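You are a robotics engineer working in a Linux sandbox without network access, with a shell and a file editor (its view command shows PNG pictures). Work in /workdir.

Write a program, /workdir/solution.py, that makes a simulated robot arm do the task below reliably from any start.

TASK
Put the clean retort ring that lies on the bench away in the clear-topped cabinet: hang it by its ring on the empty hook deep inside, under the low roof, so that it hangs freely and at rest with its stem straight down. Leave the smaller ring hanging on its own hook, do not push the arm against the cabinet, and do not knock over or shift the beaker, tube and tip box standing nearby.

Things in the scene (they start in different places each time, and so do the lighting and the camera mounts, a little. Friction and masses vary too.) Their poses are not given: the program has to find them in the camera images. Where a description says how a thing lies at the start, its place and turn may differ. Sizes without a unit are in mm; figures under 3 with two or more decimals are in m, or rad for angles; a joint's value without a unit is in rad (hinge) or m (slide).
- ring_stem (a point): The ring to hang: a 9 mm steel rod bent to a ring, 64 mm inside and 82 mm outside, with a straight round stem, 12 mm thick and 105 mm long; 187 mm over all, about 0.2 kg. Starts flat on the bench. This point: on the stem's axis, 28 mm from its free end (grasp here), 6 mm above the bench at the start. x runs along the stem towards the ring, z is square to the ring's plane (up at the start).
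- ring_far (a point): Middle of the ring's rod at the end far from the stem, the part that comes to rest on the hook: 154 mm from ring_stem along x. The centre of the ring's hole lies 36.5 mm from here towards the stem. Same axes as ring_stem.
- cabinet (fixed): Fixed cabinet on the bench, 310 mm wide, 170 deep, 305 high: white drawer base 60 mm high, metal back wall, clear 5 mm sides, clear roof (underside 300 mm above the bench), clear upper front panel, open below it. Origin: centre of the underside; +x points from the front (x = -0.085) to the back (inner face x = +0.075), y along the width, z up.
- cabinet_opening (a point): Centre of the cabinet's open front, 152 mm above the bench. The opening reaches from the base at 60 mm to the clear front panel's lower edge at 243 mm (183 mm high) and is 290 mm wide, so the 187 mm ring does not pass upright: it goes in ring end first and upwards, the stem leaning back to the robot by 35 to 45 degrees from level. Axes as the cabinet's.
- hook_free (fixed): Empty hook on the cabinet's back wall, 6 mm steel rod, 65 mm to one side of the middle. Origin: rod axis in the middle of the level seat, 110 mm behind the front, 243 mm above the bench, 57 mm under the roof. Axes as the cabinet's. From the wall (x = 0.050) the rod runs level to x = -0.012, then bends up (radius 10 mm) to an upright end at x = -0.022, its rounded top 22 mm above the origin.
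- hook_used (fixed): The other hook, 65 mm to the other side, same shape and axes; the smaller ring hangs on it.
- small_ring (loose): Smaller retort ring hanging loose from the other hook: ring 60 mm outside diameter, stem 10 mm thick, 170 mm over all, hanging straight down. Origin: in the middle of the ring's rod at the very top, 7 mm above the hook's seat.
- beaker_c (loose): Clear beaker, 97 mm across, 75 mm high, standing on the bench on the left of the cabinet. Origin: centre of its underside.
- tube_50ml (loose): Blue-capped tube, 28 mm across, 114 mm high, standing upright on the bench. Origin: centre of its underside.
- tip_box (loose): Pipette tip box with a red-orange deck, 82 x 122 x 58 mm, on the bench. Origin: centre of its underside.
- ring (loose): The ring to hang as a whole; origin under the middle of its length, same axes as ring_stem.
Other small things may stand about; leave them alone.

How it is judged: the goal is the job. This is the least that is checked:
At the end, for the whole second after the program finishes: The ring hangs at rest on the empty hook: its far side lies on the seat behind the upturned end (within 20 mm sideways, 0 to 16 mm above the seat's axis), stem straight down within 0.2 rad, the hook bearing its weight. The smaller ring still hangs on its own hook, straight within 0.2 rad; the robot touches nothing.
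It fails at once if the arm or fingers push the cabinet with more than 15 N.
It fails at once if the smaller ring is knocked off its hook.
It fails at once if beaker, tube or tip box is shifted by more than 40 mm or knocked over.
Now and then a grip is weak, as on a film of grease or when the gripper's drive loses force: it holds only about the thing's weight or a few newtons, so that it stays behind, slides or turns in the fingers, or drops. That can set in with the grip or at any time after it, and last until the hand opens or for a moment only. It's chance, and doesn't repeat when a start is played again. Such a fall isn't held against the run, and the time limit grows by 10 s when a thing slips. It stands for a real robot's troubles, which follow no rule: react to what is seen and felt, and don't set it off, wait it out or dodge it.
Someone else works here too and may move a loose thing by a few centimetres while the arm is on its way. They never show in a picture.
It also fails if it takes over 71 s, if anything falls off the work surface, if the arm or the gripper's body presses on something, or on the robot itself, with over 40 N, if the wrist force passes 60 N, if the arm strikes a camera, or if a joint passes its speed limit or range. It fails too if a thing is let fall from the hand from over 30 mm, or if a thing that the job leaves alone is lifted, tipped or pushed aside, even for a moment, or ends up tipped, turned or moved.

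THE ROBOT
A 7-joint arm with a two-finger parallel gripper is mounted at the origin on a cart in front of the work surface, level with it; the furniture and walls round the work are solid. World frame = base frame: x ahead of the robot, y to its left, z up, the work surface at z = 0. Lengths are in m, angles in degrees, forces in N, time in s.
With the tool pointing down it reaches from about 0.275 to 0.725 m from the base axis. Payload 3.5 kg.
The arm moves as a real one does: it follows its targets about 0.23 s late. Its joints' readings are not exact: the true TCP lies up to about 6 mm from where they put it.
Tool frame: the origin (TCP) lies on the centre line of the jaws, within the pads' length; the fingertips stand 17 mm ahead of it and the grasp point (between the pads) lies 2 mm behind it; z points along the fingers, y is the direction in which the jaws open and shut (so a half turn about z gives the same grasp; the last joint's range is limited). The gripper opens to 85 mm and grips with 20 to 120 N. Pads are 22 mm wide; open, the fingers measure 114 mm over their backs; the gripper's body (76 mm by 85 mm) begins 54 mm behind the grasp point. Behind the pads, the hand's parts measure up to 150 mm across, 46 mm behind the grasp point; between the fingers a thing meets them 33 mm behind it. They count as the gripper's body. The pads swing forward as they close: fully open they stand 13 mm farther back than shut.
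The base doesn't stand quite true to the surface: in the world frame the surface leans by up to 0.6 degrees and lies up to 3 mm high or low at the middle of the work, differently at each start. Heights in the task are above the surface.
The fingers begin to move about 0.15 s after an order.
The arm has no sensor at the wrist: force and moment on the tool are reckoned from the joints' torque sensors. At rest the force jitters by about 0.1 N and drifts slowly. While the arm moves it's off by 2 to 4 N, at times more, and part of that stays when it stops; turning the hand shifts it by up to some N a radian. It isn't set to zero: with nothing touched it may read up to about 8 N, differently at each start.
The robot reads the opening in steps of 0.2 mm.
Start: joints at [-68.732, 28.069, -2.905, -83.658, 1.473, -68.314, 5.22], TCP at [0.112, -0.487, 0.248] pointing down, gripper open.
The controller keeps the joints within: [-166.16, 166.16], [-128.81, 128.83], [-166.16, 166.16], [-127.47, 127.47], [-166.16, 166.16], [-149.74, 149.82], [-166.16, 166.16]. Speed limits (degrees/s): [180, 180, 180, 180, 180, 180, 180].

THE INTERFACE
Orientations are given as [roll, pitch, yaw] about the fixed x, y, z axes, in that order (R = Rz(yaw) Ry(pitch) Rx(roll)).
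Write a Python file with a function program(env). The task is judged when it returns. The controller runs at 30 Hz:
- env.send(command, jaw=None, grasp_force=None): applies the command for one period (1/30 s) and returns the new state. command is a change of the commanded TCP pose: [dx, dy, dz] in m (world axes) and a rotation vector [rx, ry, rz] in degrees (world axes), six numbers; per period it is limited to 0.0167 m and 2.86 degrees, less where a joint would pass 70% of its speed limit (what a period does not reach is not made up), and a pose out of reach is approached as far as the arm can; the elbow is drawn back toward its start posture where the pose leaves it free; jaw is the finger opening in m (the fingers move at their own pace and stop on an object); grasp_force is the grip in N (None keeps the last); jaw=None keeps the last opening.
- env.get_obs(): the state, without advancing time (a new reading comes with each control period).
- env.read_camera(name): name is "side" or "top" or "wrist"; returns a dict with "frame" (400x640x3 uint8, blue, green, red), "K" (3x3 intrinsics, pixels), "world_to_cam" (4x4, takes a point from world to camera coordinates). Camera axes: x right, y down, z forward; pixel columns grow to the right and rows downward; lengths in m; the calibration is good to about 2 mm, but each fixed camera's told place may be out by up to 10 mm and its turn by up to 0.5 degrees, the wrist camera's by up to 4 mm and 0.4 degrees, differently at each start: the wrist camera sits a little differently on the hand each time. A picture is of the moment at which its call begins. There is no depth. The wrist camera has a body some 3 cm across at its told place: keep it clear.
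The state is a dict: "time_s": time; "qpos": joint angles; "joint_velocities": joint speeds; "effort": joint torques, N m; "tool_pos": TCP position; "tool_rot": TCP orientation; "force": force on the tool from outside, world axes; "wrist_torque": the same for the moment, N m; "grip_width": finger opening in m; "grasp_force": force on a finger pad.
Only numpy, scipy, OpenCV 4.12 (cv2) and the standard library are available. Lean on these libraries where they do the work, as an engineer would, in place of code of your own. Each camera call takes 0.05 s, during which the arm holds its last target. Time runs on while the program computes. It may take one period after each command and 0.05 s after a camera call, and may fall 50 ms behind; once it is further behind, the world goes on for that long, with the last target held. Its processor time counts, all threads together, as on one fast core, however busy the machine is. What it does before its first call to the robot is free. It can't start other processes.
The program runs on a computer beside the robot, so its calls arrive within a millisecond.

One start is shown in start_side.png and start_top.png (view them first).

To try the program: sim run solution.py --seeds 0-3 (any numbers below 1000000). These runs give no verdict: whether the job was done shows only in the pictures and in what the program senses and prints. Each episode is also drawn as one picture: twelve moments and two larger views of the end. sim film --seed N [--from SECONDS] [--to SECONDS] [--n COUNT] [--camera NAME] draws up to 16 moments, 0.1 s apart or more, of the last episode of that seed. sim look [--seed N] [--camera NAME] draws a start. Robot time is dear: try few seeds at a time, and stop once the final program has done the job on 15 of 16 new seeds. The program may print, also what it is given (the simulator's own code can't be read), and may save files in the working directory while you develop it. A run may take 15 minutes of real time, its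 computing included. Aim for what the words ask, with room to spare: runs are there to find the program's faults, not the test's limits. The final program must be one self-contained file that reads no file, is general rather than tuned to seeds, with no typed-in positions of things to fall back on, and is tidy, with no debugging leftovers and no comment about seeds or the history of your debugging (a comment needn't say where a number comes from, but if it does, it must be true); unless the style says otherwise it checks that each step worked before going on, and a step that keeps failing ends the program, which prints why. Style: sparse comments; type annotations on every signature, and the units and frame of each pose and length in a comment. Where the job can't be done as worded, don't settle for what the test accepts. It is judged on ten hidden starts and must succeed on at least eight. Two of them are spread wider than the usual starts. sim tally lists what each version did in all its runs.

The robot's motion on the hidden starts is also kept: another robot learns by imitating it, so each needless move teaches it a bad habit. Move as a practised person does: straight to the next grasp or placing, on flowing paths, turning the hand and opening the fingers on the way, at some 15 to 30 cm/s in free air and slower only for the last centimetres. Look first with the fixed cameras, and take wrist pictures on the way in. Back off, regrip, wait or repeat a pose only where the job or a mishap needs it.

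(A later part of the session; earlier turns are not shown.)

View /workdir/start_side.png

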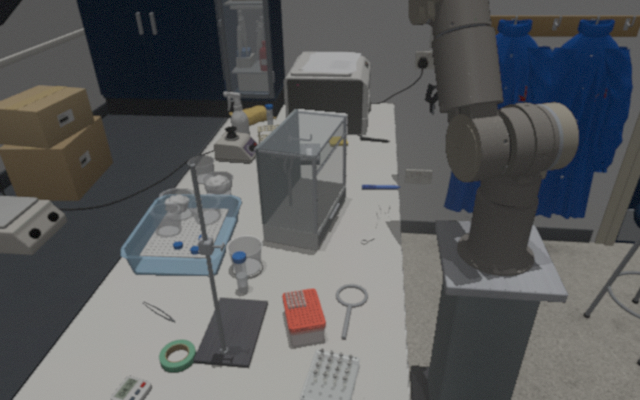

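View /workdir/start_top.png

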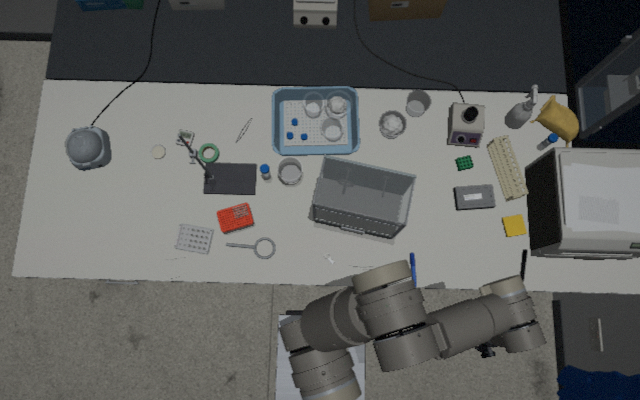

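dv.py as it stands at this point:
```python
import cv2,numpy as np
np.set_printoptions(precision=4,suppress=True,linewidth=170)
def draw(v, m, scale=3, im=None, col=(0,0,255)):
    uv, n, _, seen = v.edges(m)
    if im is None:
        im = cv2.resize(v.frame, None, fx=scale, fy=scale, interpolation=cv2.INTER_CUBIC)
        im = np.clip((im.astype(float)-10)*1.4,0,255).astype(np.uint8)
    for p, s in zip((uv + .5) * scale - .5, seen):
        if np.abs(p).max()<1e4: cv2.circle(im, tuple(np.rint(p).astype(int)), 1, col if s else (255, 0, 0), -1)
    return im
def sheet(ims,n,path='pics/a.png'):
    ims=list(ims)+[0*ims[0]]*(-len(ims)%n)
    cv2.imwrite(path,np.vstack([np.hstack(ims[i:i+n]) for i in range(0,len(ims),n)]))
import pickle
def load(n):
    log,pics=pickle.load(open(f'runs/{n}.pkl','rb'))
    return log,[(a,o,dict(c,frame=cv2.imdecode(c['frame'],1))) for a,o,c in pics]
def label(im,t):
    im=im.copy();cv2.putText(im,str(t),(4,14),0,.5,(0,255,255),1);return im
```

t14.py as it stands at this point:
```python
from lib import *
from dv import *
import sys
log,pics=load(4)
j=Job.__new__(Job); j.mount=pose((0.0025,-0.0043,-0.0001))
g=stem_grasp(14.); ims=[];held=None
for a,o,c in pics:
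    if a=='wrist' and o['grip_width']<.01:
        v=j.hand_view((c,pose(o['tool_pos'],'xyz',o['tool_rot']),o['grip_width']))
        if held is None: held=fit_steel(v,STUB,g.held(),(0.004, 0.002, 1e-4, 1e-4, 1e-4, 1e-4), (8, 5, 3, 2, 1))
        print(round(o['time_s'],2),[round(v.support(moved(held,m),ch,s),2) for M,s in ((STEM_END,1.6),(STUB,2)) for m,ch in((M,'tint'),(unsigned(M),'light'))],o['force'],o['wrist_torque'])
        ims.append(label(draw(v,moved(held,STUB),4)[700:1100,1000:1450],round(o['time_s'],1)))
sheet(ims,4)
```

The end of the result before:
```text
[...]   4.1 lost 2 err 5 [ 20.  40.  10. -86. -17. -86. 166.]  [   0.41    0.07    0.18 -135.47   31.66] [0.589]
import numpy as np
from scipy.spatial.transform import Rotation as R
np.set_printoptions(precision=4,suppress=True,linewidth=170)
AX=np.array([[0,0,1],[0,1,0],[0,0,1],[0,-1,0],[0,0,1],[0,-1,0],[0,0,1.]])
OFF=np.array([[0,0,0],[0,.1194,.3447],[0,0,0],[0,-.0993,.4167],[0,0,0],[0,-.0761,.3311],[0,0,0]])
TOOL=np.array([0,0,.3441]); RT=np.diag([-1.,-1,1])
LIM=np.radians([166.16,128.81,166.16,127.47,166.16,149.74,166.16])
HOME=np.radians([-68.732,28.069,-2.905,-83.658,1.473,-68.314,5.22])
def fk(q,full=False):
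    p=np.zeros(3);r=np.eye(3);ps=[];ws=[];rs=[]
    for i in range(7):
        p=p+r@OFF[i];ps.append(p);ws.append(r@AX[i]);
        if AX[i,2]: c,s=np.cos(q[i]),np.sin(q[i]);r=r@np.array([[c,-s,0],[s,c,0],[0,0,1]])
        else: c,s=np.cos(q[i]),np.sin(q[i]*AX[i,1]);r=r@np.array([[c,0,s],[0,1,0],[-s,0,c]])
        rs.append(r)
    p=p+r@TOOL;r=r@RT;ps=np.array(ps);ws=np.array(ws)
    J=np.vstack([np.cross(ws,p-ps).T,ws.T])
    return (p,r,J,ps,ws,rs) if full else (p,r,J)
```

```bash
cd /workdir && sim run dev.py --seeds 15,28,125,76 | awk '/  hang/{n++; if(n%4)next} {print}'
```

```text
seed 15: ran (46.91 s, 1.44 s of it while the program computed)
  peaks (forces smoothed over 0.04 s; joint_speed as a share of its limit): {'wrist_N': 35.3, 'joint_speed': 0.69}
  printed:
    ring scores [0.81 0.58 0.28 0.24 0.23] 1
    foot 0.88 [0.655 0.375] 90
    rack 0.0128 [0.41 0.47 0.01]
    mount [ 0.0002 -0.0049 -0.0048] 0.65 cab [ 0.5999 -0.0982  0.0012] -19.8 [0.44 0.88 0.91]
    hook evidence 0.07549447906512768 0.7192319661123752
      track 4.49 h 0.268 (array([ -0.4, -13. ,  -1.5]), 4.4)
      track 4.84 h 0.224 (array([ 0.2,  0. , -1.6]), -2.4)
      track 5.19 h 0.185 (array([1.3, 0.1, 0. ]), -0.9)
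      track 5.54 h 0.148 (array([-0.1,  0.7, -0. ]), 0.2)
      track 5.89 h 0.107 (array([ 1.2,  0.4, -0. ]), 1.0)
      track 6.27 h 0.058 (array([-0.9, -0.5, -0. ]), -1.6)
      track 6.62 h 0.022 (array([-0.7,  0. , -0. ]), 0.0)
    touch 7.57 [0.0006 0.     0.0004] Grasp(spot=(-0.003000000000000001, 0.0), lean=14.0, opening=0.034, aside=0, hangs=True) [  20.   44.   10. -100.    6.  -44. -130.]
    grip 0.007968 88.11812041441954 [-0.3964 -5.1088  0.5871]
    held [0.0007 0.     0.    ]
    width 8.4833 0.009462 47.74978995323181
    width 8.5667 0.011122 14.349647015333176
    width 8.65 0.0076359999999999996 88.28014254570007
    bumped into something at 15.2 s
    the ring slipped or missed the hook at 15.2 s
      track 22.38 h 0.050 None
      track 22.73 h 0.076 (array([ -5.1, -12.3,  -0. ]), 1.7)
      track 23.08 h 0.078 (array([ 0.4, -0.2, -0. ]), 0.1)
      track 23.47 h 0.078 (array([-0.5,  1. ,  0. ]), 0.2)
      track 23.82 h 0.078 (array([ 0.5,  0.4, -0. ]), -0.3)
      track 24.20 h 0.080 (array([ 0.9,  0.4, -0.4]), -0.2)
      track 24.55 h 0.084 (array([0.5, 0.5, 0.1]), -0.1)
      track 24.93 h 0.089 (array([0.3, 0.4, 0.6]), -0.0)
      track 25.28 h 0.093 (array([0.5, 0.4, 0.2]), -0.2)
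      track 25.67 h 0.097 (array([0.5, 0.4, 0.5]), -0.3)
      track 26.02 h 0.098 (array([ 0.1, -0.2,  0.4]), 0.1)
      track 26.37 h 0.095 (array([-0.2, -2.2, -2.8]), 0.6)
      track 26.75 h 0.089 (array([-0.2, -0.2, -0. ]), 0.1)
      track 27.10 h 0.078 (array([-1.6,  0.6, -0. ]), -0.1)
      track 27.48 h 0.064 (array([-15.9,   5.7,  -0. ]), -0.3)
      track 27.84 h 0.057 (array([10., -3., -0.]), 0.0)
      track 28.20 h 0.041 (array([ 6.6, -1.9, -0. ]), -0.6)
      track 28.55 h 0.022 (array([-0.1, -0.2, -0. ]), -0.2)
    touch 29.50 [-0.0003  0.0003  0.0004] Grasp(spot=(-0.003000000000000001, 0.0), lean=14.0, opening=0.034, aside=0, hangs=True) [  23.   43.    7. -105.    8.  -42. -139.]
    grip 0.007968 88.31832016209144 [ 0.5336 -5.4384  2.1455]
    held [0.0012 0.     0.    ]
    seat 39.82 -0.005386872119343194 -33.777464313619326 [  44.   55.  -51. -100.   70.  -20.  155.]
      hang 42.30 [0.0211 0.0595 0.2506] [298.2509 263.8151]
      hang 42.90 [0.0243 0.0593 0.2507] [298.4817 265.7235]
      hang 43.50 [0.0253 0.0596 0.2507] [298.6432 265.7929]
      hang 44.10 [0.0244 0.0603 0.2506] [298.8186 265.2037]
      hang 44.70 [0.022  0.0601 0.2506] [298.9939 263.8517]
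    the ring hangs at rest on its hook
    saved 22523
seed 28: ran (23.09 s, 0.81 s of it while the program computed)
  peaks (forces smoothed over 0.04 s; joint_speed as a share of its limit): {'wrist_N': 18.63, 'joint_speed': 0.45}
  printed:
    ring scores [1.19 1.18 0.31 0.3  0.29] 1
    foot 0.91 [0.655 0.385] 90
    rack 0.0124 [0.41  0.475 0.01 ]
    mount [ 0.0012 -0.003  -0.    ] 0.69 cab [ 0.5356 -0.1005  0.009 ] -20.2 [0.9  0.91 0.91]
    hook evidence 0.7622500973448337 0.04054892559015036
      track 4.38 h 0.247 (array([3.5, 1.9, 0. ]), 0.6)
      track 4.72 h 0.196 (array([-0.5, -0.2,  1.4]), -0.2)
      track 5.08 h 0.146 (array([-0.4, -0.2,  0.8]), 0.0)
      track 5.42 h 0.090 (array([ 0.2,  1. , -1.1]), -0.1)
      track 5.78 h 0.045 (array([0.1, 0. , 0. ]), 0.0)
    touch 6.69 [-0.     -0.      0.0051] Grasp(spot=(np.float64(0.1175), -0.0365), lean=-10.0, opening=0.028, aside=0.0, hangs=False) [ 26.  51.  11. -82.  -7. -38. 155.]
    grip 0.005312 84.84186929836142 [-3.3418  1.3253  5.4581]
      track 9.06 h 0.042 (array([-2.3,  2.9, -6. ]), -1.5)
      track 9.43 h 0.077 (array([ 0.1,  0.2, -0.5]), 0.0)
      track 9.78 h 0.069 (array([-0.7, -1. ,  0. ]), 0.4)
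      track 10.13 h 0.031 (array([-0.1, -0. , -0. ]), -0.4)
    touch 11.28 [ 0.      0.     -0.0005] Grasp(spot=(-0.008, 0.0), lean=19.0, opening=0.034, aside=0, hangs=True) [ 33.  57.   0. -79. -10. -62. 159.]
    grip 0.007968 90.74104864128458 [-2.8271  4.4037 19.092 ]
    held [-0.0017 -0.     -0.    ]
    seat 17.77 -0.006986750958973586 -14.969875104433422 [  24.   36.  -44. -106.   38.  -37.  160.]
      hang 20.28 [ 0.0255 -0.0641  0.2505] [310.0014 286.294 ]
      hang 20.88 [ 0.0261 -0.0644  0.2505] [310.0053 287.2106]
      hang 21.48 [ 0.0259 -0.0643  0.2505] [309.7551 287.3025]
    the ring hangs at rest on its hook
    saved 23818
seed 125: ran (26.53 s, 1.02 s of it while the program computed)
  peaks (forces smoothed over 0.04 s; joint_speed as a share of its limit): {'wrist_N': 22.51, 'joint_speed': 0.5}; upsets: ['ring was moved 32 mm at 4.5 s']
  printed:
    ring scores [1.15 1.15 0.29 0.27 0.26] 1
    foot 0.85 [0.65 0.37] 90
    rack 0.0134 [0.405 0.45  0.01 ]
    mount [-0.0001  0.0001 -0.0025] 0.79 cab [ 0.5064 -0.1285  0.0041] -17.4 [0.92 0.94 0.95]
    hook evidence 0.7571220333829697 0.0378231491983092
      track 4.03 h 0.285 (array([ 0.9, -5.5,  0.2]), -0.6)
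      track 4.40 h 0.235 (array([-0.6,  0.4, -0.3]), -0.0)
      track 4.75 h 0.189 (array([27.2, 16.6, -3.4]), -0.1)
      track 5.11 h 0.149 (array([-0.8, -0.3, -0.8]), 0.1)
      track 5.46 h 0.100 (array([-0.4, -0.2, -0.2]), -0.0)
      track 5.81 h 0.052 (array([-0. , -0.1,  0.3]), -0.0)
      track 6.16 h 0.023 (array([ 0.1, -0. ,  0.1]), -0.0)
    touch 6.71 [-0.      0.      0.0065] Grasp(spot=(np.float64(0.1175), -0.0365), lean=-10.0, opening=0.028, aside=0.0, hangs=False) [  29.   41.    4. -116.  -28.  -27.  -53.]
    grip 0.005312 84.86096519976854 [-7.0334 -1.6548 -2.1605]
      track 9.07 h 0.042 (array([ 2.3,  0.8, -7.6]), -0.2)
      track 9.43 h 0.077 (array([ 0.2, -0.3, -0.7]), 0.0)
      track 9.78 h 0.077 (array([-0.7,  0.8,  0. ]), 0.3)
      track 10.13 h 0.041 (array([-0.3, -0.4, -0. ]), -0.3)
    touch 11.15 [0.     0.     0.0023] Grasp(spot=(-0.008, 0.0), lean=19.0, opening=0.034, aside=0, hangs=True) [  18.   40.   11. -111.   25.  -30. -106.]
    grip 0.007968 88.44560869527015 [-5.1619 -1.9719  0.0523]
    held [-0.0005 -0.      0.    ]
    seat 20.38 -0.00912005141366099 -13.99999826519483 [  12.   29.  -36. -110.   31.  -35.  155.]
      hang 23.23 [ 0.0283 -0.0663  0.2506] [311.28   290.7557]
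      hang 23.83 [ 0.0252 -0.0661  0.2506] [311.1874 289.8038]
      hang 24.43 [ 0.0253 -0.0661  0.2506] [311.2967 289.8368]
    the ring hangs at rest on its hook
    saved 79935
seed 76: ran (26.03 s, 1.07 s of it while the program computed)
  peaks (forces smoothed over 0.04 s; joint_speed as a share of its limit): {'wrist_N': 27.77, 'joint_speed': 0.37}; upsets: ['ring was moved 20 mm at 4.8 s']
  printed:
    ring scores [0.87 0.86 0.31 0.3  0.27] 0
    foot 0.89 [0.66  0.385] 90
    rack 0.013 [0.415 0.48  0.01 ]
    mount [-0.0016 -0.0033 -0.0031] 0.66 cab [ 0.5767 -0.2095  0.0142] -7.1 [0.66 0.76 0.76]
    hook evidence 0.039989967067539614 0.7149788273158122
      track 4.32 h 0.232 (array([15.9,  7. , -0.6]), -0.5)
      track 4.67 h 0.189 (array([ 0.2, -0.4,  0.4]), -0.2)
      track 5.02 h 0.128 (array([15.3, 11.2, -3.8]), 0.0)
      track 5.38 h 0.089 (array([ 0.7, -1. ,  1.3]), -0.3)
      track 5.72 h 0.059 (array([-0.3, -0. , -1.5]), -0.2)
      track 6.08 h 0.027 (array([ 1. , -1.3,  1.4]), -0.1)
    touch 6.86 [-0.0003  0.0004  0.0032] Grasp(spot=(np.float64(0.1175), -0.0365), lean=10.0, opening=0.028, aside=0.0, hangs=False) [  47.   41.    1. -114.   -7.  -15.   12.]
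    grip 0.005312 83.9187544798076 [8.5542 0.2818 1.2764]
      track 9.69 h 0.046 (array([ 1.3,  1.8, -2.8]), 0.0)
      track 10.04 h 0.078 (array([1.9, 1.2, 0.5]), 0.0)
      track 10.39 h 0.057 (array([-0.3, -0.5, -0. ]), 0.3)
      track 10.74 h 0.024 (array([-1. , -0.3, -0. ]), -0.4)
    touch 11.69 [0.0006 0.0002 0.0009] Grasp(spot=(-0.0036329834270597706, 0.0), lean=14.63298342705977, opening=0.034, aside=0, hangs=True) [  51.   46.   -6. -105.   12.  -15.   -6.]
    grip 0.007968 88.91813565976918 [10.2401  1.2421  6.9027]
    held [-0.0016  0.      0.    ]
    stub not seen 17.25 1
    seat 20.47 -0.010186721747196042 -27.924764798835724 [   0.   26.  -15. -113.   33.  -16.  146.]
      hang 22.60 [0.0187 0.0652 0.2505] [304.0712 267.7901]
      hang 23.20 [0.0185 0.0654 0.2505] [304.7034 267.3755]
      hang 23.80 [0.0201 0.0653 0.2506] [304.7516 268.2854]
      hang 24.40 [0.0217 0.0653 0.2506] [304.8049 269.2221]
    the ring hangs at rest on its hook
    saved 93604
seed 15 drawn, picture: /workdir/pics/film_23_15.png
seed 28 drawn, picture: /workdir/pics/film_23_28.png
seed 76 drawn, picture: /workdir/pics/film_23_76.png
seed 125 drawn, picture: /workdir/pics/film_23_125.png
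4 run
```

```bash
cd /workdir && cat > t14.py <<'E'
from lib import *
from dv import *
import sys
log,pics=load(22523)
j=Job.__new__(Job); j.mount=pose((0.0002,-0.0049,-0.0048))
g=stem_grasp(14.); ims=[];held=None
for a,o,c in pics:
    if a=='wrist' and o['grip_width']<.012 and o['time_s']<16:
        v=j.hand_view((c,pose(o['tool_pos'],'xyz',o['tool_rot']),o['grip_width']))
        if held is None: held=fit_steel(v,STUB,g.held(),(0.004, 1e-4, 1e-4, 1e-4, 1e-4, 1e-4), (8, 5, 3, 2, 1))
        print(round(o['time_s'],2),[round(v.support(moved(held,m),ch,s),2) for M,s in ((STEM_END,1.6),(STEM_END,2.6),(STUB,2.6)) for m,ch in((M,'tint'),(unsigned(M),'light'))],o['force'],o['wrist_torque'])
        ims.append(label(draw(v,moved(held,STUB),3)[480:1200,720:1170],round(o['time_s'],2)))
sheet(ims[:8],4)
for o,c,jw in log:
    if 8<o['time_s']<9.0 or 14.7<o['time_s']<16.2: print(round(o['time_s'],2),o['tool_pos'],o['grip_width'],round(o['grasp_force'],1),o['force'].round(1),o['wrist_torque'].round(2))
for d in (0,5,10,15,20,30,45):
    T=held@pose((g.spot[0],0,0))@pose(axes='y',angles=d)@pose((-g.spot[0],0,0)); print(d,v.project(apply(T,np.array([[-.028,0,0],[-.028,0,.006],[-.028,0,-.006]]))).round(1).ravel())
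E
python3 t14.py; sim film --seed 15 --camera side --from 8 --to 23 --n 16
```

View /workdir/pics/a.png

```text
8.07 [0.8, 0.2, 0.8, 0.98, 0.81, 0.92] [-0.3964 -5.1088  0.5871] [ 0.6876 -0.2764  0.6082]
8.48 [0.78, 0.98, 0.78, 0.98, 0.79, 0.96] [-0.0434 -5.6972 -0.2695] [ 0.7012 -0.0872  0.6335]
8.57 [0.71, 0.98, 0.78, 0.98, 0.79, 0.96] [-0.7692 -5.5865 -0.9725] [ 0.6539 -0.2445  0.5796]
8.65 [0.23, 0.99, 0.23, 0.99, 0.49, 0.96] [-1.0734 -5.1551 -1.1096] [ 0.8446 -0.3087  0.6211]
9.37 [0.76, 0.98, 0.84, 0.97, 0.82, 0.98] [-2.8748 -4.6787 -1.6756] [ 0.6451 -0.4238  0.711 ]
10.08 [0.64, 0.98, 0.7, 0.98, 0.72, 0.98] [-4.3587 -2.6467  0.6221] [ 0.7591 -0.5212  0.6816]
10.8 [0.58, 0.99, 0.58, 0.99, 0.51, 0.98] [-5.7003 -0.207  -0.7769] [ 0.1371 -0.8485  0.5887]
11.52 [0.74, 0.98, 0.74, 0.97, 0.79, 0.94] [-2.483  -0.1437  0.9559] [ 0.09   -0.6534 -0.0171]
12.23 [0.77, 0.99, 0.77, 0.99, 0.78, 0.97] [0.0573 0.0177 1.1475] [-0.1348 -0.2577 -0.0148]
12.95 [0.71, 0.99, 0.71, 0.99, 0.74, 0.97] [ 0.6238 -2.3303 -0.0527] [0.0902 0.1922 0.193 ]
13.67 [0.71, 0.99, 0.71, 0.99, 0.66, 0.99] [-3.2254 -4.9795  0.5892] [0.4369 0.5591 0.5862]
14.38 [0.0, 0.99, 0.02, 0.99, 0.2, 0.98] [-0.6775 -5.147   0.3632] [0.555  0.8416 0.9119]
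15.1 [0.69, 0.99, 0.69, 0.99, 0.71, 0.98] [-0.8127 -4.8732  0.2922] [0.4781 0.9435 0.8871]
8.03 [0.3902 0.2112 0.0186] 0.007968 88.2 [-0.2 -5.1  0.9] [ 0.69 -0.42  0.58]
8.07 [0.3898 0.211  0.0187] 0.007968 88.1 [-0.4 -5.1  0.6] [ 0.69 -0.28  0.61]
8.15 [0.3894 0.2109 0.0192] 0.007968 88.1 [-0.6 -5.1  0.6] [ 0.71 -0.11  0.62]
8.18 [0.3895 0.2109 0.0193] 0.007968 88.1 [-0.6 -5.2  0.8] [ 0.71 -0.03  0.61]
8.22 [0.3895 0.2109 0.0194] 0.007968 88.1 [-0.6 -5.1  0.8] [ 0.69 -0.04  0.6 ]
8.25 [0.3894 0.2109 0.0194] 0.007968 88.1 [-0.4 -5.2  0.7] [ 0.69 -0.06  0.61]
8.28 [0.3894 0.2108 0.0195] 0.007968 88.1 [-0.3 -5.   0.6] [ 0.69 -0.09  0.62]
8.32 [0.3894 0.2108 0.0198] 0.007968 88.1 [ 0.1 -5.   0.2] [ 0.7  -0.08  0.62]
8.35 [0.3893 0.2107 0.0201] 0.007968 88.1 [-0.  -5.   0.3] [ 0.71 -0.1   0.61]
8.38 [0.389  0.2106 0.0203] 0.007968 88.1 [ 0.  -5.3 -0.1] [ 0.75 -0.12  0.63]
8.42 [0.3885 0.2104 0.0208] 0.007968 87.3 [-0.9 -5.4 -0.1] [ 0.77 -0.12  0.67]
8.45 [0.3882 0.2102 0.0218] 0.007968 86.1 [-0.4 -5.9 -1. ] [ 0.79 -0.24  0.68]
8.48 [0.3883 0.2101 0.0234] 0.009462 47.7 [-0.  -5.7 -0.3] [ 0.7  -0.09  0.63]
8.57 [0.3887 0.2101 0.0299] 0.011122 14.3 [-0.8 -5.6 -1. ] [ 0.65 -0.24  0.58]
8.65 [0.39   0.2106 0.038 ] 0.0076359999999999996 88.3 [-1.1 -5.2 -1.1] [ 0.84 -0.31  0.62]
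8.73 [0.3906 0.211  0.0449] 0.00747 88.2 [-0.8 -4.5 -1.5] [ 0.65 -0.31  0.5 ]
8.77 [0.3906 0.211  0.0474] 0.00747 88.2 [-0.9 -5.3 -0.7] [ 0.72 -0.17  0.59]
8.8 [0.3906 0.211  0.0498] 0.00747 88.2 [-0.  -5.3 -0.4] [ 0.72 -0.03  0.62]
8.83 [0.3904 0.211  0.0523] 0.00747 88.2 [-0.6 -4.6 -1.3] [ 0.7  -0.2   0.54]
8.87 [0.3901 0.2108 0.0552] 0.00747 88.2 [-0.7 -4.4 -1.4] [ 0.64 -0.11  0.53]
8.9 [0.3901 0.2107 0.0588] 0.00747 88.3 [-1.8 -4.9 -2.8] [ 0.64 -0.2   0.54]
8.93 [0.391  0.2108 0.063 ] 0.00747 88.3 [-1.3 -5.9 -2.5] [ 0.93 -0.38  0.69]
8.97 [0.3918 0.2106 0.0675] 0.00747 88.3 [ 0.8 -5.  -0.7] [ 0.9  -0.21  0.7 ]
14.73 [0.4586 0.0151 0.159 ] 0.00747 88.4 [-2.5 -5.3  0.8] [0.49 0.93 0.87]
14.77 [0.4608 0.0145 0.1599] 0.00747 88.4 [-1.3 -5.8  0.1] [0.53 0.9  0.99]
14.8 [0.4628 0.0141 0.1607] 0.00747 88.4 [-0.8 -5.5  1. ] [0.48 1.17 0.95]
14.83 [0.4649 0.014  0.1618] 0.00747 88.4 [-0.9 -5.1  0.7] [0.53 1.26 0.97]
14.87 [0.4675 0.0137 0.1634] 0.00747 88.4 [-2.2 -5.4 -0.5] [0.6  0.92 1.05]
14.9 [0.4702 0.0131 0.1655] 0.00747 88.4 [-2.3 -5.3  0.6] [0.56 0.95 0.99]
14.93 [0.4725 0.0122 0.1677] 0.00747 88.4 [-2.1 -5.4  1.5] [0.51 1.06 0.97]
14.97 [0.4745 0.0114 0.1699] 0.00747 88.4 [-1.4 -5.7  0.5] [0.53 0.96 1.  ]
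15.0 [0.4764 0.0106 0.172 ] 0.00747 88.4 [-1.1 -5.9  0.2] [0.56 0.92 1.06]
15.03 [0.4783 0.0099 0.174 ] 0.00747 88.4 [-1.6 -5.2  0.4] [0.51 0.93 0.92]
15.07 [0.4802 0.0092 0.1759] 0.00747 88.4 [-1.1 -4.7  0.5] [0.48 0.97 0.85]
15.1 [0.482  0.0084 0.1778] 0.00747 88.4 [-0.8 -4.9  0.3] [0.48 0.94 0.89]
15.18 [0.4855 0.0072 0.1815] 0.00747 88.4 [-7.4 -2.2 -3.9] [1.04 2.16 0.87]
15.22 [0.4858 0.0071 0.1821] 0.00747 88.4 [-11.9  -1.2  -6.2] [1.38 3.24 0.9 ]
15.25 [0.4862 0.0073 0.1825] 0.00747 88.3 [-14.3  -0.1  -8.5] [1.63 3.8  0.89]
15.28 [0.4864 0.0073 0.1829] 0.00747 88.2 [-17.4   1.  -10. ] [1.91 4.59 0.91]
15.32 [0.4867 0.0073 0.1833] 0.00747 88.2 [-20.6   2.5 -11.8] [2.2  5.4  0.93]
15.35 [0.4869 0.0073 0.1836] 0.00747 88.2 [-23.    3.5 -13.9] [2.45 5.96 0.92]
15.38 [0.4872 0.0073 0.1838] 0.00747 88.2 [-25.1   4.1 -15.1] [2.66 6.56 0.99]
15.42 [0.4874 0.0073 0.184 ] 0.00747 88.2 [-26.4   4.9 -15.9] [2.82 7.12 0.99]
15.45 [0.4876 0.0073 0.1842] 0.00747 88.2 [-27.6   5.5 -16.5] [2.92 7.4  0.97]
15.48 [0.4878 0.0072 0.1842] 0.00747 88.2 [-28.7   5.8 -16.9] [3.   7.59 0.97]
15.52 [0.488  0.0071 0.1843] 0.00747 88.2 [-28.7   5.9 -17. ] [2.99 7.58 0.97]
15.55 [0.4881 0.0071 0.1844] 0.00747 88.2 [-28.1   5.7 -16.4] [2.91 7.39 1.  ]
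15.58 [0.4882 0.007  0.1845] 0.00747 88.2 [-28.3   5.7 -16.8] [3.   7.42 1.08]
15.62 [0.4884 0.0069 0.1845] 0.00747 88.2 [-28.9   5.7 -17.4] [3.05 7.59 1.1 ]
15.65 [0.4886 0.0067 0.1845] 0.00747 88.2 [-27.3   5.4 -16.6] [2.92 7.35 1.03]
15.68 [0.4887 0.0066 0.1846] 0.00747 88.2 [-24.8   4.8 -15.3] [2.76 6.78 1.11]
15.72 [0.489  0.0063 0.1849] 0.00747 88.2 [-20.9   4.1 -12.9] [2.41 5.74 1.13]
15.75 [0.4905 0.0052 0.186 ] 0.00747 88.5 [-8.4 -1.3 -4.6] [1.   1.62 1.17]
15.78 [0.4934 0.0035 0.1887] 0.00747 88.4 [ 2.1 -6.2  4.6] [0.29 0.18 1.01]
15.82 [0.4936 0.0027 0.1889] 0.00747 88.6 [ 0.6 -5.5  3.4] [0.32 0.41 1.  ]
15.85 [0.4922 0.0029 0.1876] 0.00747 88.7 [ 0.1 -6.7  4.5] [0.14 0.69 0.8 ]
15.88 [0.4901 0.0042 0.1852] 0.00747 88.6 [-0.2 -4.7  2.8] [0.43 0.81 1.02]
15.92 [0.4871 0.0055 0.1824] 0.00747 88.5 [-0.9 -6.1  1.9] [0.5  1.21 1.07]
15.95 [0.4841 0.0068 0.1793] 0.00747 88.7 [ 0.1 -5.6  2.6] [0.49 1.5  1.03]
15.98 [0.4813 0.0079 0.1761] 0.00747 88.8 [-0.1 -4.9  2.9] [0.44 1.58 0.91]
16.02 [0.4782 0.0091 0.1731] 0.00747 88.8 [-1.1 -5.7  1.6] [0.49 1.35 1.01]
16.05 [0.4752 0.0104 0.1703] 0.00747 88.8 [ 0.  -5.2  0.6] [0.51 1.18 0.98]
16.08 [0.4722 0.0117 0.1678] 0.00747 88.8 [-0.5 -4.   1.9] [0.5  1.51 0.88]
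16.12 [0.4694 0.0126 0.1658] 0.00747 88.8 [-0.1 -5.6  0.9] [0.5  1.3  1.04]
16.15 [0.4668 0.0138 0.1641] 0.00747 88.8 [-0.6 -5.6  1.4] [0.47 1.17 0.95]
16.18 [0.4641 0.0153 0.1624] 0.00747 88.8 [ 0.4 -5.2  1.1] [0.5  1.21 0.96]
0 [272.  216.5 269.9 218.1 273.9 215. ]
5 [271.3 217.3 269.2 220.3 273.2 214.5]
10 [270.5 218.6 268.4 223.  272.5 214.5]
15 [269.8 220.4 267.7 226.2 271.7 215. ]
20 [269.1 222.6 267.  229.9 271.  215.9]
30 [267.6 228.7 265.6 238.8 269.5 219.3]
45 [265.6 241.5 263.9 255.3 267.2 228.4]
picture: /workdir/pics/part_4_15.png
```

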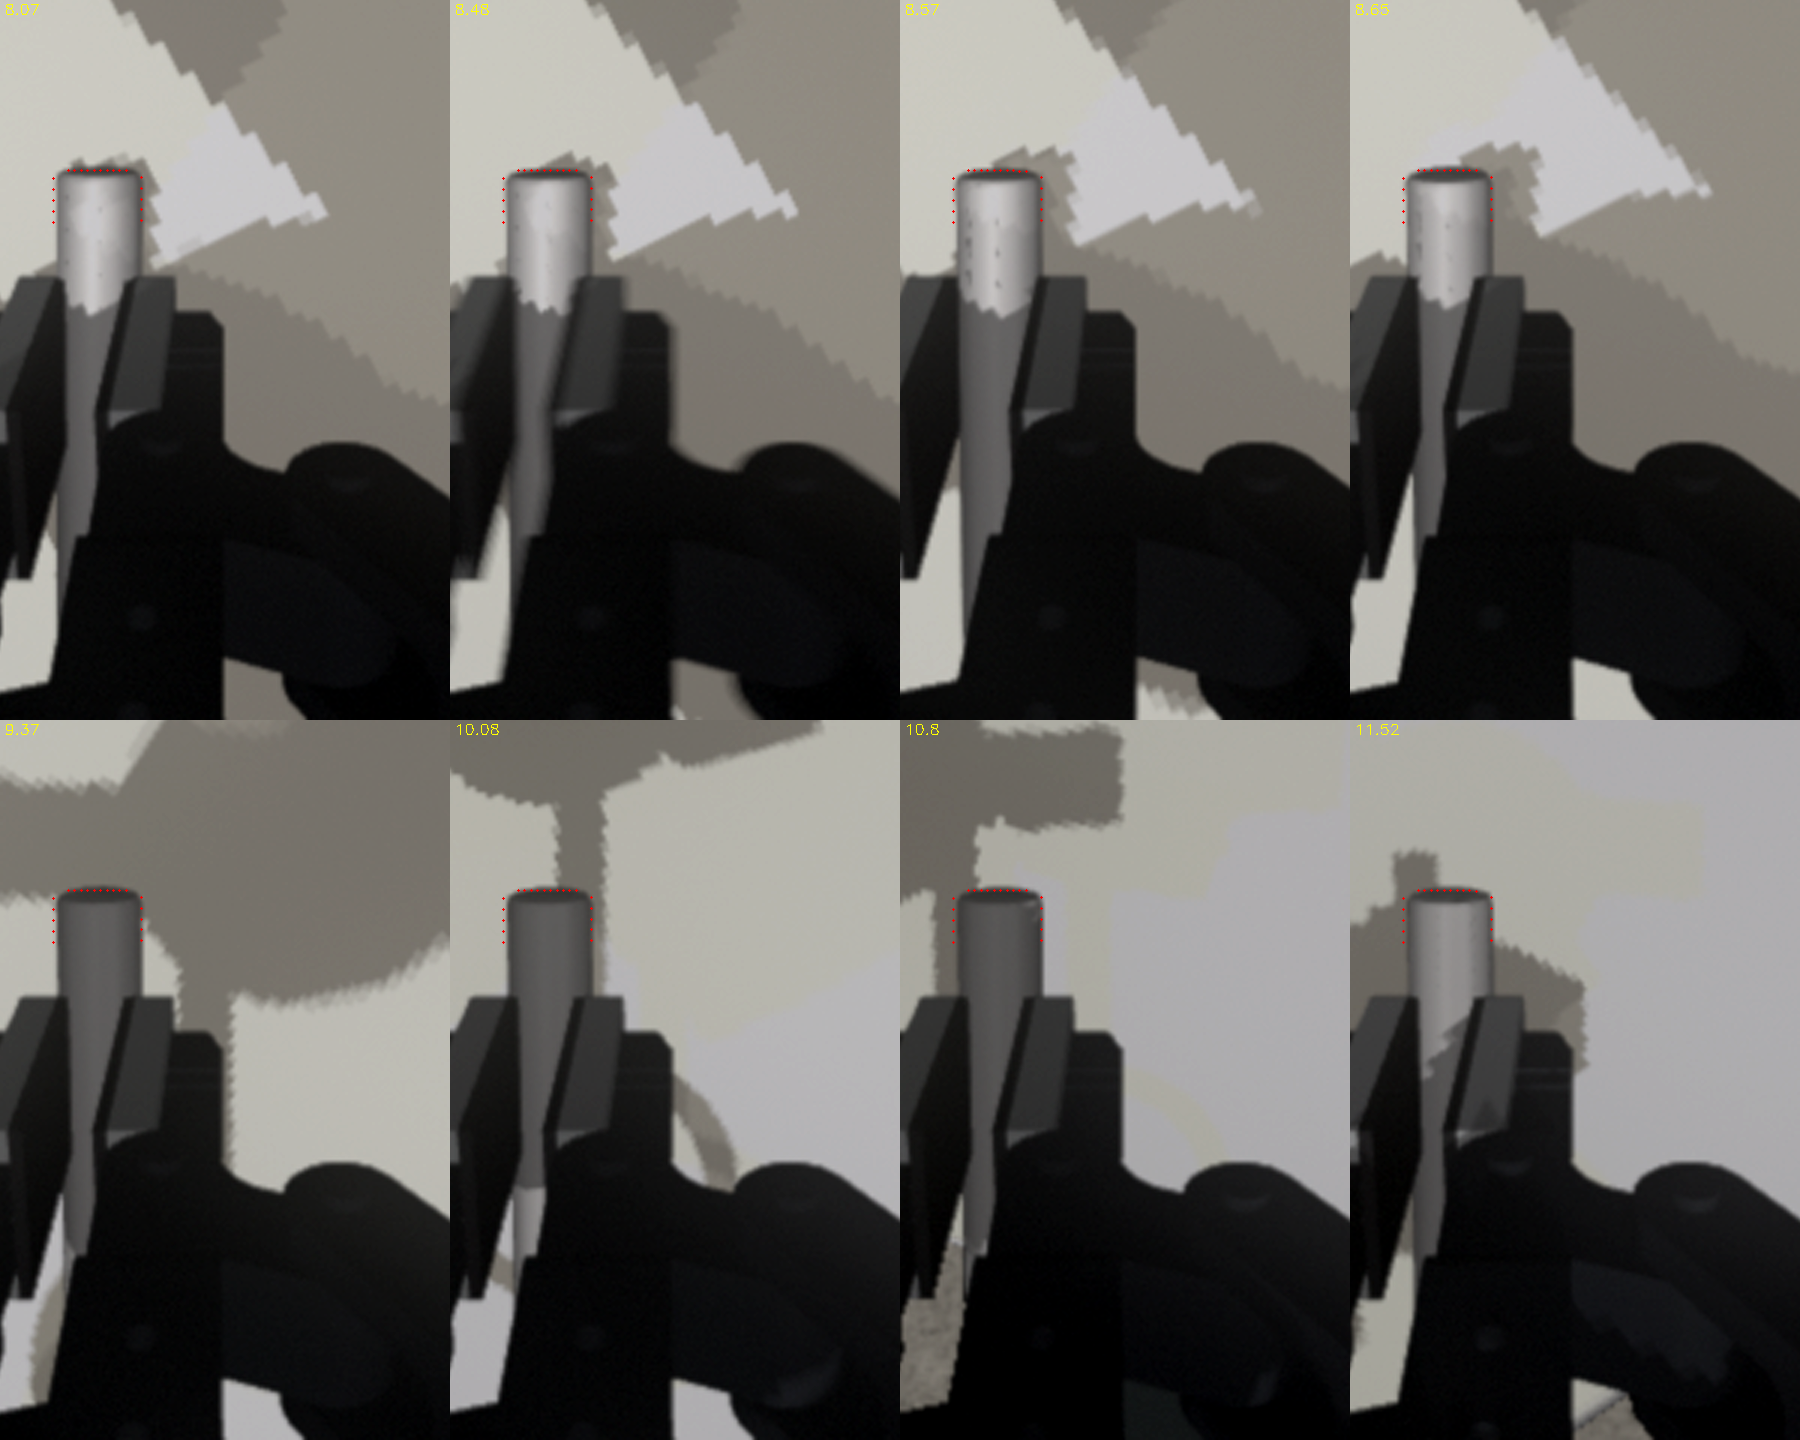

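```bash
cd /workdir && cat > t16.py <<'E'
from lib import *
from dv import *
import glob
for f in sorted(glob.glob('runs/*.pkl')):
    log,pics=pickle.load(open(f,'rb'))
    seg=[];cur=[]
    for o,c,j in log:
        if j==0: cur.append(o)
        elif cur: seg.append(cur);cur=[]
    for s in seg:
        if len(s)>100: print(f,sorted(set(round(o['grip_width']*1e3,2) for o in s[16:])),np.round([min(o['grasp_force'] for o in s[16:]),max(o['grasp_force'] for o in s[16:])]))
log,pics=load(93604)
j=Job.__new__(Job); j.mount=pose((-0.0016,-0.0033,-0.0031))
views=[j.wrist_view((c,pose(o['tool_pos'],'xyz',o['tool_rot']),o['grip_width'])) for a,o,c in pics[2:5]]
cab=pose((0.5767,-0.2095,0.0142),'z',-7.1)
cab=fit(views,BACK_WALL,'light',cab,(0.02, 0.02, 0.01, 0.01, 0.01, 0.05),(2,1.5,1,1));print(cab[:3,3],Rotation.from_matrix(cab[:3,:3]).as_euler('xyz',degrees=True))
ims=[draw(v,moved(cab,BACK_WALL),2)[:700,200:1150] for v in views]
a,o,c=pics[-1];v=j.wrist_view((c,pose(o['tool_pos'],'xyz',o['tool_rot']),o['grip_width']))
im=draw(v,moved(cab,np.vstack([BACK_WALL,FLOOR])),2);im[cv2.resize(v.mask,None,fx=2,fy=2)==0,1]=120
ims.append(im[100:,200:1150])
sheet(ims,2)
E
python3 t16.py
```

View /workdir/pics/a.png

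```text
runs/0.pkl [7.47] [98. 99.]
runs/1.pkl [7.97] [88. 89.]
runs/2.pkl [7.97] [88. 89.]
runs/22523.pkl [7.47, 7.64, 7.97, 9.46, 11.12] [14. 89.]
runs/22523.pkl [7.97] [88. 89.]
runs/23818.pkl [7.97] [88. 91.]
runs/3.pkl [7.97] [88. 89.]
runs/4.pkl [7.97] [88. 88.]
runs/5.pkl [7.97] [88. 89.]
runs/6.pkl [7.97] [88. 91.]
runs/79935.pkl [7.97] [88. 89.]
runs/93604.pkl [7.97] [88. 89.]
[ 0.5803 -0.2096  0.0084] [-0.2137 -0.048  -7.286 ]
```

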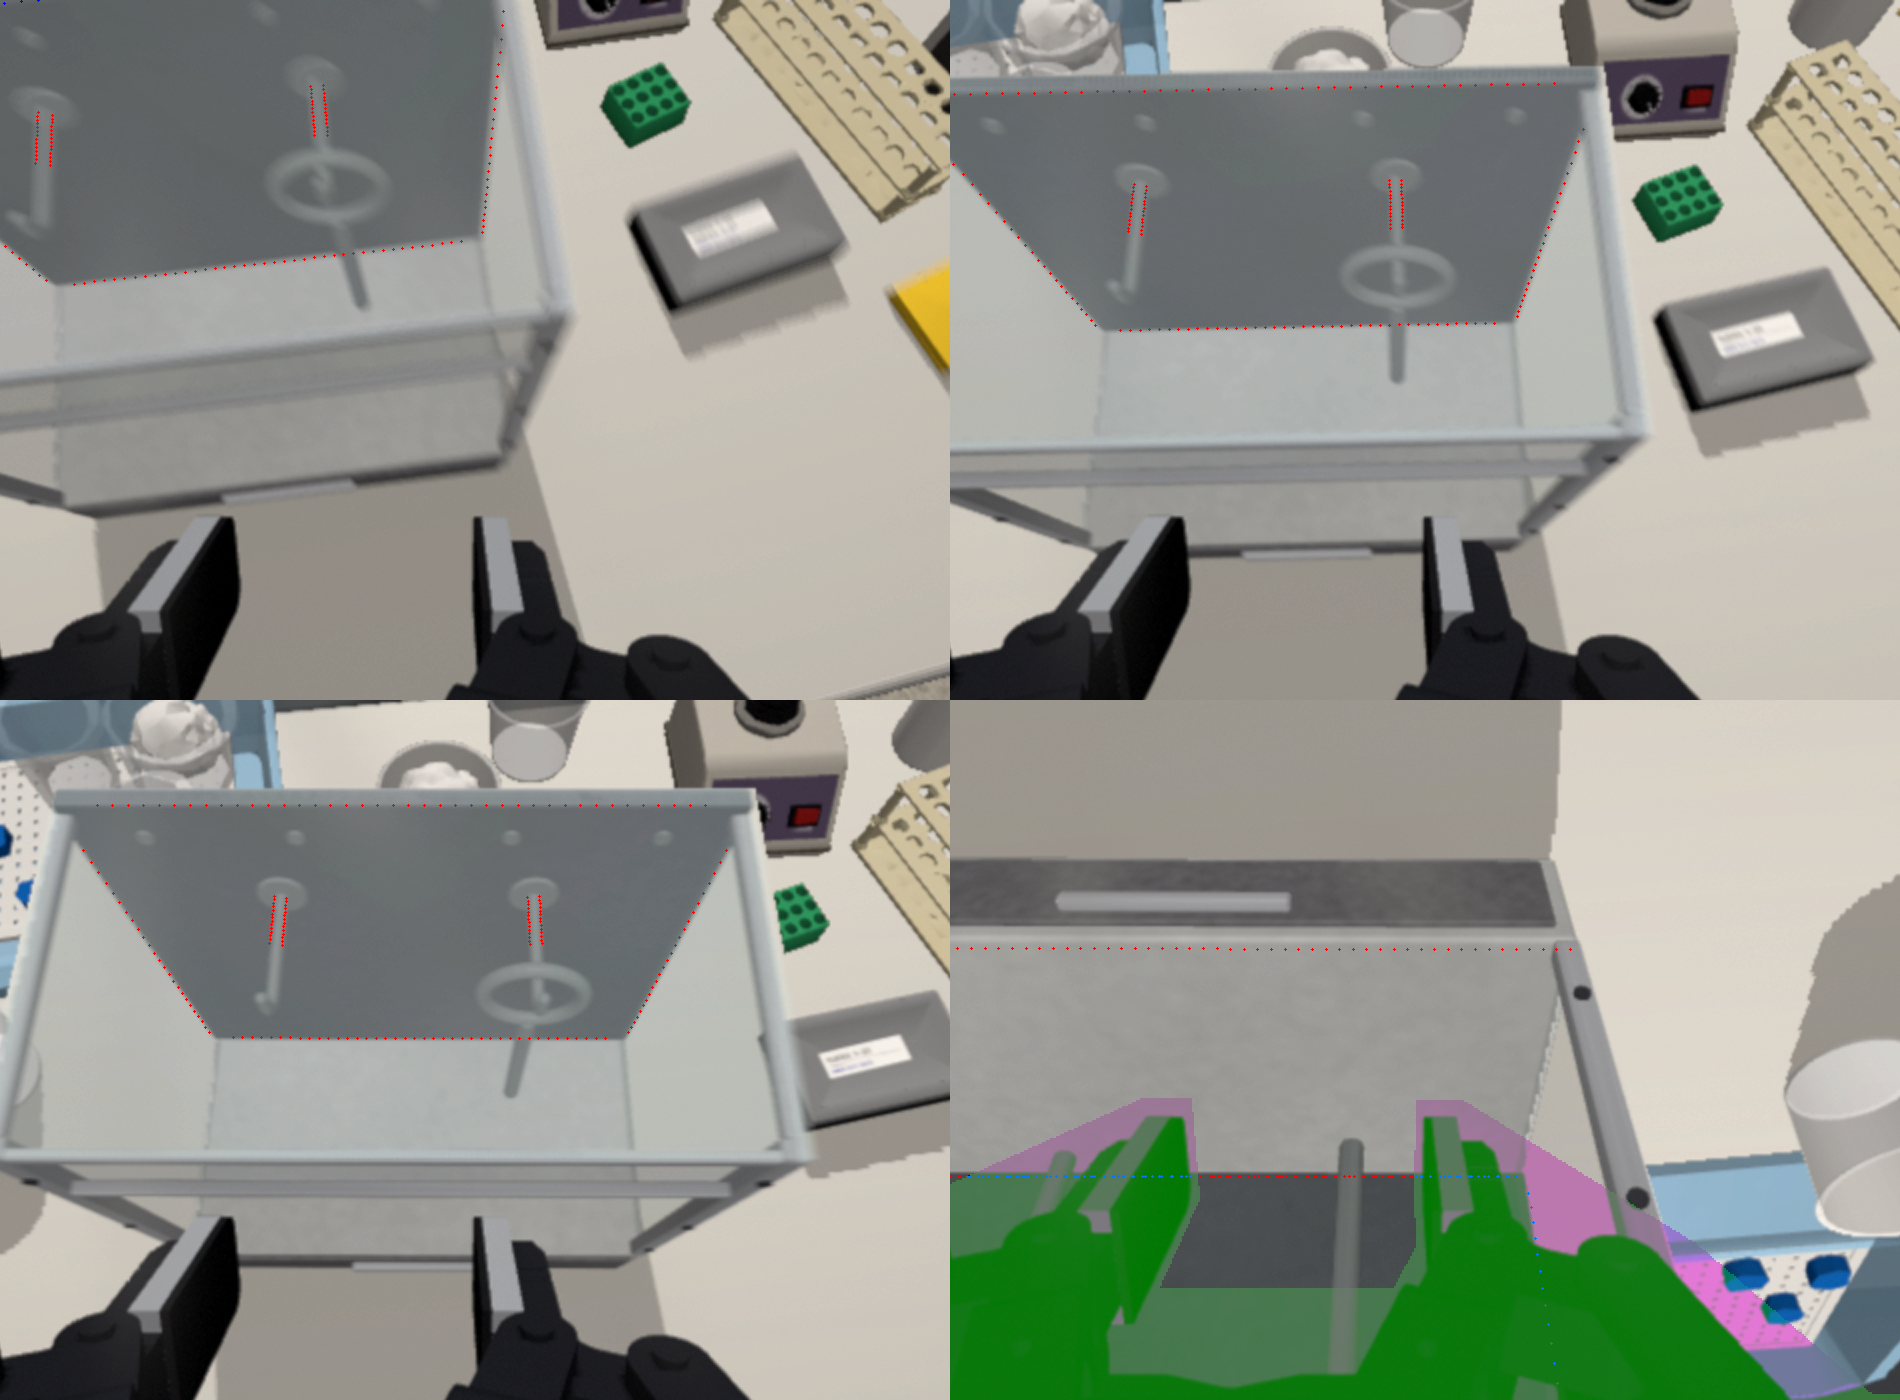

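```bash
cd /workdir && cat > t17.py <<'E'
from lib import *
from dv import *
import glob,time
sig=(0.02, 0.02, 0.01, 0.01, 0.01, 0.05)
for f in sorted(glob.glob('runs/*.pkl')):
    log,pics=load(f[5:-4])
    c=pics[0][2];top=View(c['frame'],c['K'],c['world_to_cam'])
    c0=fit([top], BACK_WALL, "light", find_cabinet(top), (0.01, 0.01, 1e-4, 1e-4, 1e-4, 0.05), (2, 1.5, 1, 1))
    shots=[(c,pose(o['tool_pos'],'xyz',o['tool_rot']),o['grip_width']) for a,o,c in pics[2:5]]
    picture, tool, opening = shots[-1]
    pads = View(np.mean([shot[0]["frame"] for shot in shots], axis=0), picture["K"], picture["world_to_cam"] @ tool)
    j=Job.__new__(Job);j.mount = fit([pads], pad_outline(opening), "black", pose(), np.repeat([0.004, 1e-4], 3), (10, 8, 6, 4, 3, 2, 1.5, 1, 1))
    V=[j.wrist_view(s) for s in shots]
    print(f,c0[:3,3])
    for name,vs,w1,w2 in (('old',V[1:2],(16,12,10,8,6,4,3),(2,1.5,1)),('more',V[1:2],(16,12,10,8,6,4,3),(4,3,3,2,1.5,1)),('last',V[2:],(16,12,10,8,6,4,3),(4,3,3,2,1.5,1)),('two',V[1:],(16,12,10,8,6,5),(4,3,2,1.5,1))):
        out=''
        for dx in (0,.015,-.015):
            t=time.process_time()
            T=fit(V,BACK_WALL,'light',fit(vs,BACK_WALL,'light',c0@pose((dx,0,0)),sig,w1),sig,w2);t=time.process_time()-t
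            out+=f" {(T[:3,3]*1e3).round(1)} {np.mean([v.support(moved(T,BACK_WALL),'light',1.5) for v in V[1:]]):.2f}"
        print('   ',name.ljust(5),out,round(t,3))
E
python3 t17.py
```

```text
runs/0.pkl [ 0.5827 -0.2452  0.    ]
    old    [ 582.3 -243.3    6.7] 0.78 [ 578.  -241.7   15.1] 0.63 [ 582.3 -243.3    6.7] 0.78 0.01
    more   [ 582.3 -243.3    6.7] 0.79 [ 578.1 -241.6   15. ] 0.63 [ 582.3 -243.3    6.7] 0.79 0.015
    last   [ 582.3 -243.3    6.7] 0.78 [ 578.1 -241.7   15. ] 0.63 [ 582.3 -243.3    6.7] 0.78 0.015
    two    [ 582.3 -243.3    6.7] 0.78 [ 578.1 -241.6   15. ] 0.63 [ 582.3 -243.3    6.7] 0.78 0.018
runs/1.pkl [ 0.5754 -0.167   0.    ]
    old    [ 564.2 -183.6    8.2] 0.94 [ 560.4 -183.5   14.6] 0.73 [ 564.2 -183.6    8.2] 0.94 0.01
    more   [ 564.2 -183.6    8.2] 0.94 [ 560.5 -183.6   14.3] 0.73 [ 564.2 -183.6    8.2] 0.94 0.016
    last   [ 564.2 -183.6    8.2] 0.94 [ 564.2 -183.6    8.2] 0.94 [ 564.2 -183.6    8.2] 0.94 0.016
    two    [ 564.2 -183.6    8.2] 0.94 [ 564.  -183.9    8.2] 0.94 [ 564.2 -183.6    8.2] 0.94 0.021
runs/2.pkl [ 0.5541 -0.2392  0.    ]
    old    [ 557.7 -234.7    5.7] 0.85 [ 553.9 -234.2   11.6] 0.65 [ 557.7 -234.7    5.7] 0.85 0.012
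    more   [ 557.7 -234.7    5.7] 0.85 [ 554.2 -234.4   10.9] 0.69 [ 557.7 -234.7    5.7] 0.85 0.017
    last   [ 557.7 -234.7    5.7] 0.85 [ 557.6 -234.9    5.7] 0.85 [ 557.7 -234.7    5.7] 0.85 0.018
    two    [ 557.7 -234.7    5.7] 0.85 [ 554.1 -234.4   11.2] 0.68 [ 557.7 -234.7    5.7] 0.85 0.022
runs/22523.pkl [ 0.5925 -0.0965 -0.    ]
    old    [599.9 -98.2   1.2] 0.88 [599.9 -98.2   1.1] 0.88 [599.9 -98.2   1.2] 0.88 0.011
    more   [599.9 -98.2   1.2] 0.88 [599.9 -98.2   1.2] 0.88 [599.9 -98.2   1.2] 0.88 0.017
    last   [599.9 -98.2   1.2] 0.88 [599.7 -98.5   1.2] 0.88 [599.9 -98.2   1.2] 0.88 0.016
    two    [599.9 -98.2   1.2] 0.88 [599.7 -98.5   1.2] 0.88 [599.9 -98.2   1.2] 0.88 0.02
runs/23818.pkl [ 0.5298 -0.0854  0.    ]
    old    [ 535.6 -100.5    9. ] 0.89 [ 535.6 -100.5    9. ] 0.89 [ 535.6 -100.5    9. ] 0.89 0.011
    more   [ 535.6 -100.5    9. ] 0.89 [ 535.6 -100.5    9. ] 0.89 [ 535.6 -100.5    9. ] 0.89 0.015
    last   [ 535.6 -100.5    9. ] 0.89 [ 535.6 -100.5    9. ] 0.89 [ 535.6 -100.5    9. ] 0.89 0.015
    two    [ 535.6 -100.5    9. ] 0.89 [ 535.6 -100.5    9. ] 0.89 [ 535.6 -100.5    9. ] 0.89 0.018
runs/3.pkl [ 0.5573 -0.25    0.    ]
    old    [ 551.3 -255.5    5.8] 0.80 [ 547.5 -254.2   13.1] 0.63 [ 551.3 -255.5    5.8] 0.80 0.01
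    more   [ 551.3 -255.5    5.8] 0.80 [ 547.5 -254.2   12.9] 0.63 [ 551.3 -255.5    5.8] 0.80 0.015
    last   [ 551.3 -255.5    5.8] 0.80 [ 547.5 -254.2   13. ] 0.63 [ 551.3 -255.5    5.8] 0.80 0.015
    two    [ 551.3 -255.5    5.8] 0.80 [ 547.5 -254.2   13. ] 0.63 [ 551.3 -255.5    5.8] 0.80 0.018
runs/4.pkl [ 0.5797 -0.2505  0.    ]
    old    [ 593.3 -270.7    5.9] 0.93 [ 593.3 -270.7    5.9] 0.93 [ 593.3 -270.7    5.9] 0.93 0.012
    more   [ 593.3 -270.7    5.9] 0.93 [ 593.3 -270.7    5.9] 0.93 [ 593.3 -270.7    5.9] 0.93 0.016
    last   [ 593.3 -270.7    5.9] 0.93 [ 593.3 -270.7    5.9] 0.93 [ 593.3 -270.7    5.9] 0.93 0.017
    two    [ 593.3 -270.7    5.9] 0.93 [ 593.3 -270.7    5.9] 0.93 [ 593.3 -270.7    5.9] 0.93 0.022
runs/5.pkl [ 0.5837 -0.2316  0.    ]
    old    [ 578.4 -240.3    2.9] 0.90 [ 578.3 -240.6    2.9] 0.90 [ 578.4 -240.3    2.9] 0.90 0.011
    more   [ 578.4 -240.3    2.9] 0.90 [ 578.3 -240.5    2.9] 0.90 [ 578.4 -240.3    2.9] 0.90 0.017
    last   [ 578.4 -240.3    2.9] 0.90 [ 574.6 -240.7    9.1] 0.68 [ 578.4 -240.3    2.9] 0.90 0.016
    two    [ 578.4 -240.3    2.9] 0.90 [ 578.2 -241.2    3.1] 0.90 [ 578.4 -240.3    2.9] 0.90 0.02
runs/6.pkl [ 0.5298 -0.0854  0.    ]
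    old    [ 535.6 -100.6    9. ] 0.89 [ 535.6 -100.6    9. ] 0.89 [ 535.6 -100.6    9. ] 0.89 0.011
    more   [ 535.6 -100.6    9. ] 0.89 [ 535.6 -100.6    9. ] 0.89 [ 535.6 -100.6    9. ] 0.89 0.015
    last   [ 535.6 -100.6    9. ] 0.89 [ 535.6 -100.6    9. ] 0.89 [ 535.6 -100.6    9. ] 0.89 0.016
    two    [ 535.6 -100.6    9. ] 0.89 [ 535.6 -100.6    9. ] 0.89 [ 535.6 -100.6    9. ] 0.89 0.019
runs/79935.pkl [ 0.495  -0.1297  0.    ]
    old    [ 506.4 -128.5    4.1] 0.94 [ 506.4 -128.5    4.1] 0.94 [ 506.4 -128.5    4.1] 0.94 0.011
    more   [ 506.4 -128.5    4.1] 0.94 [ 506.4 -128.5    4.1] 0.94 [ 506.4 -128.5    4.1] 0.94 0.017
    last   [ 506.4 -128.5    4.1] 0.94 [ 506.4 -128.5    4.1] 0.94 [ 506.4 -128.5    4.1] 0.94 0.017
    two    [ 506.4 -128.5    4.1] 0.94 [ 506.4 -128.5    4.1] 0.94 [ 506.4 -128.5    4.1] 0.94 0.02
runs/93604.pkl [ 0.5856 -0.1907  0.    ]
    old    [ 576.7 -209.5   14.2] 0.69 [ 576.7 -209.5   14.2] 0.69 [ 580.2 -209.6    8.4] 0.87 0.012
    more   [ 576.7 -209.5   14.3] 0.69 [ 576.7 -209.5   14.3] 0.69 [ 580.2 -209.6    8.4] 0.87 0.016
    last   [ 580.2 -209.6    8.4] 0.87 [ 576.7 -209.5   14.3] 0.69 [ 580.2 -209.6    8.4] 0.87 0.017
    two    [ 580.2 -209.6    8.4] 0.87 [ 576.7 -209.5   14.3] 0.69 [ 580.2 -209.6    8.4] 0.87 0.02
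```

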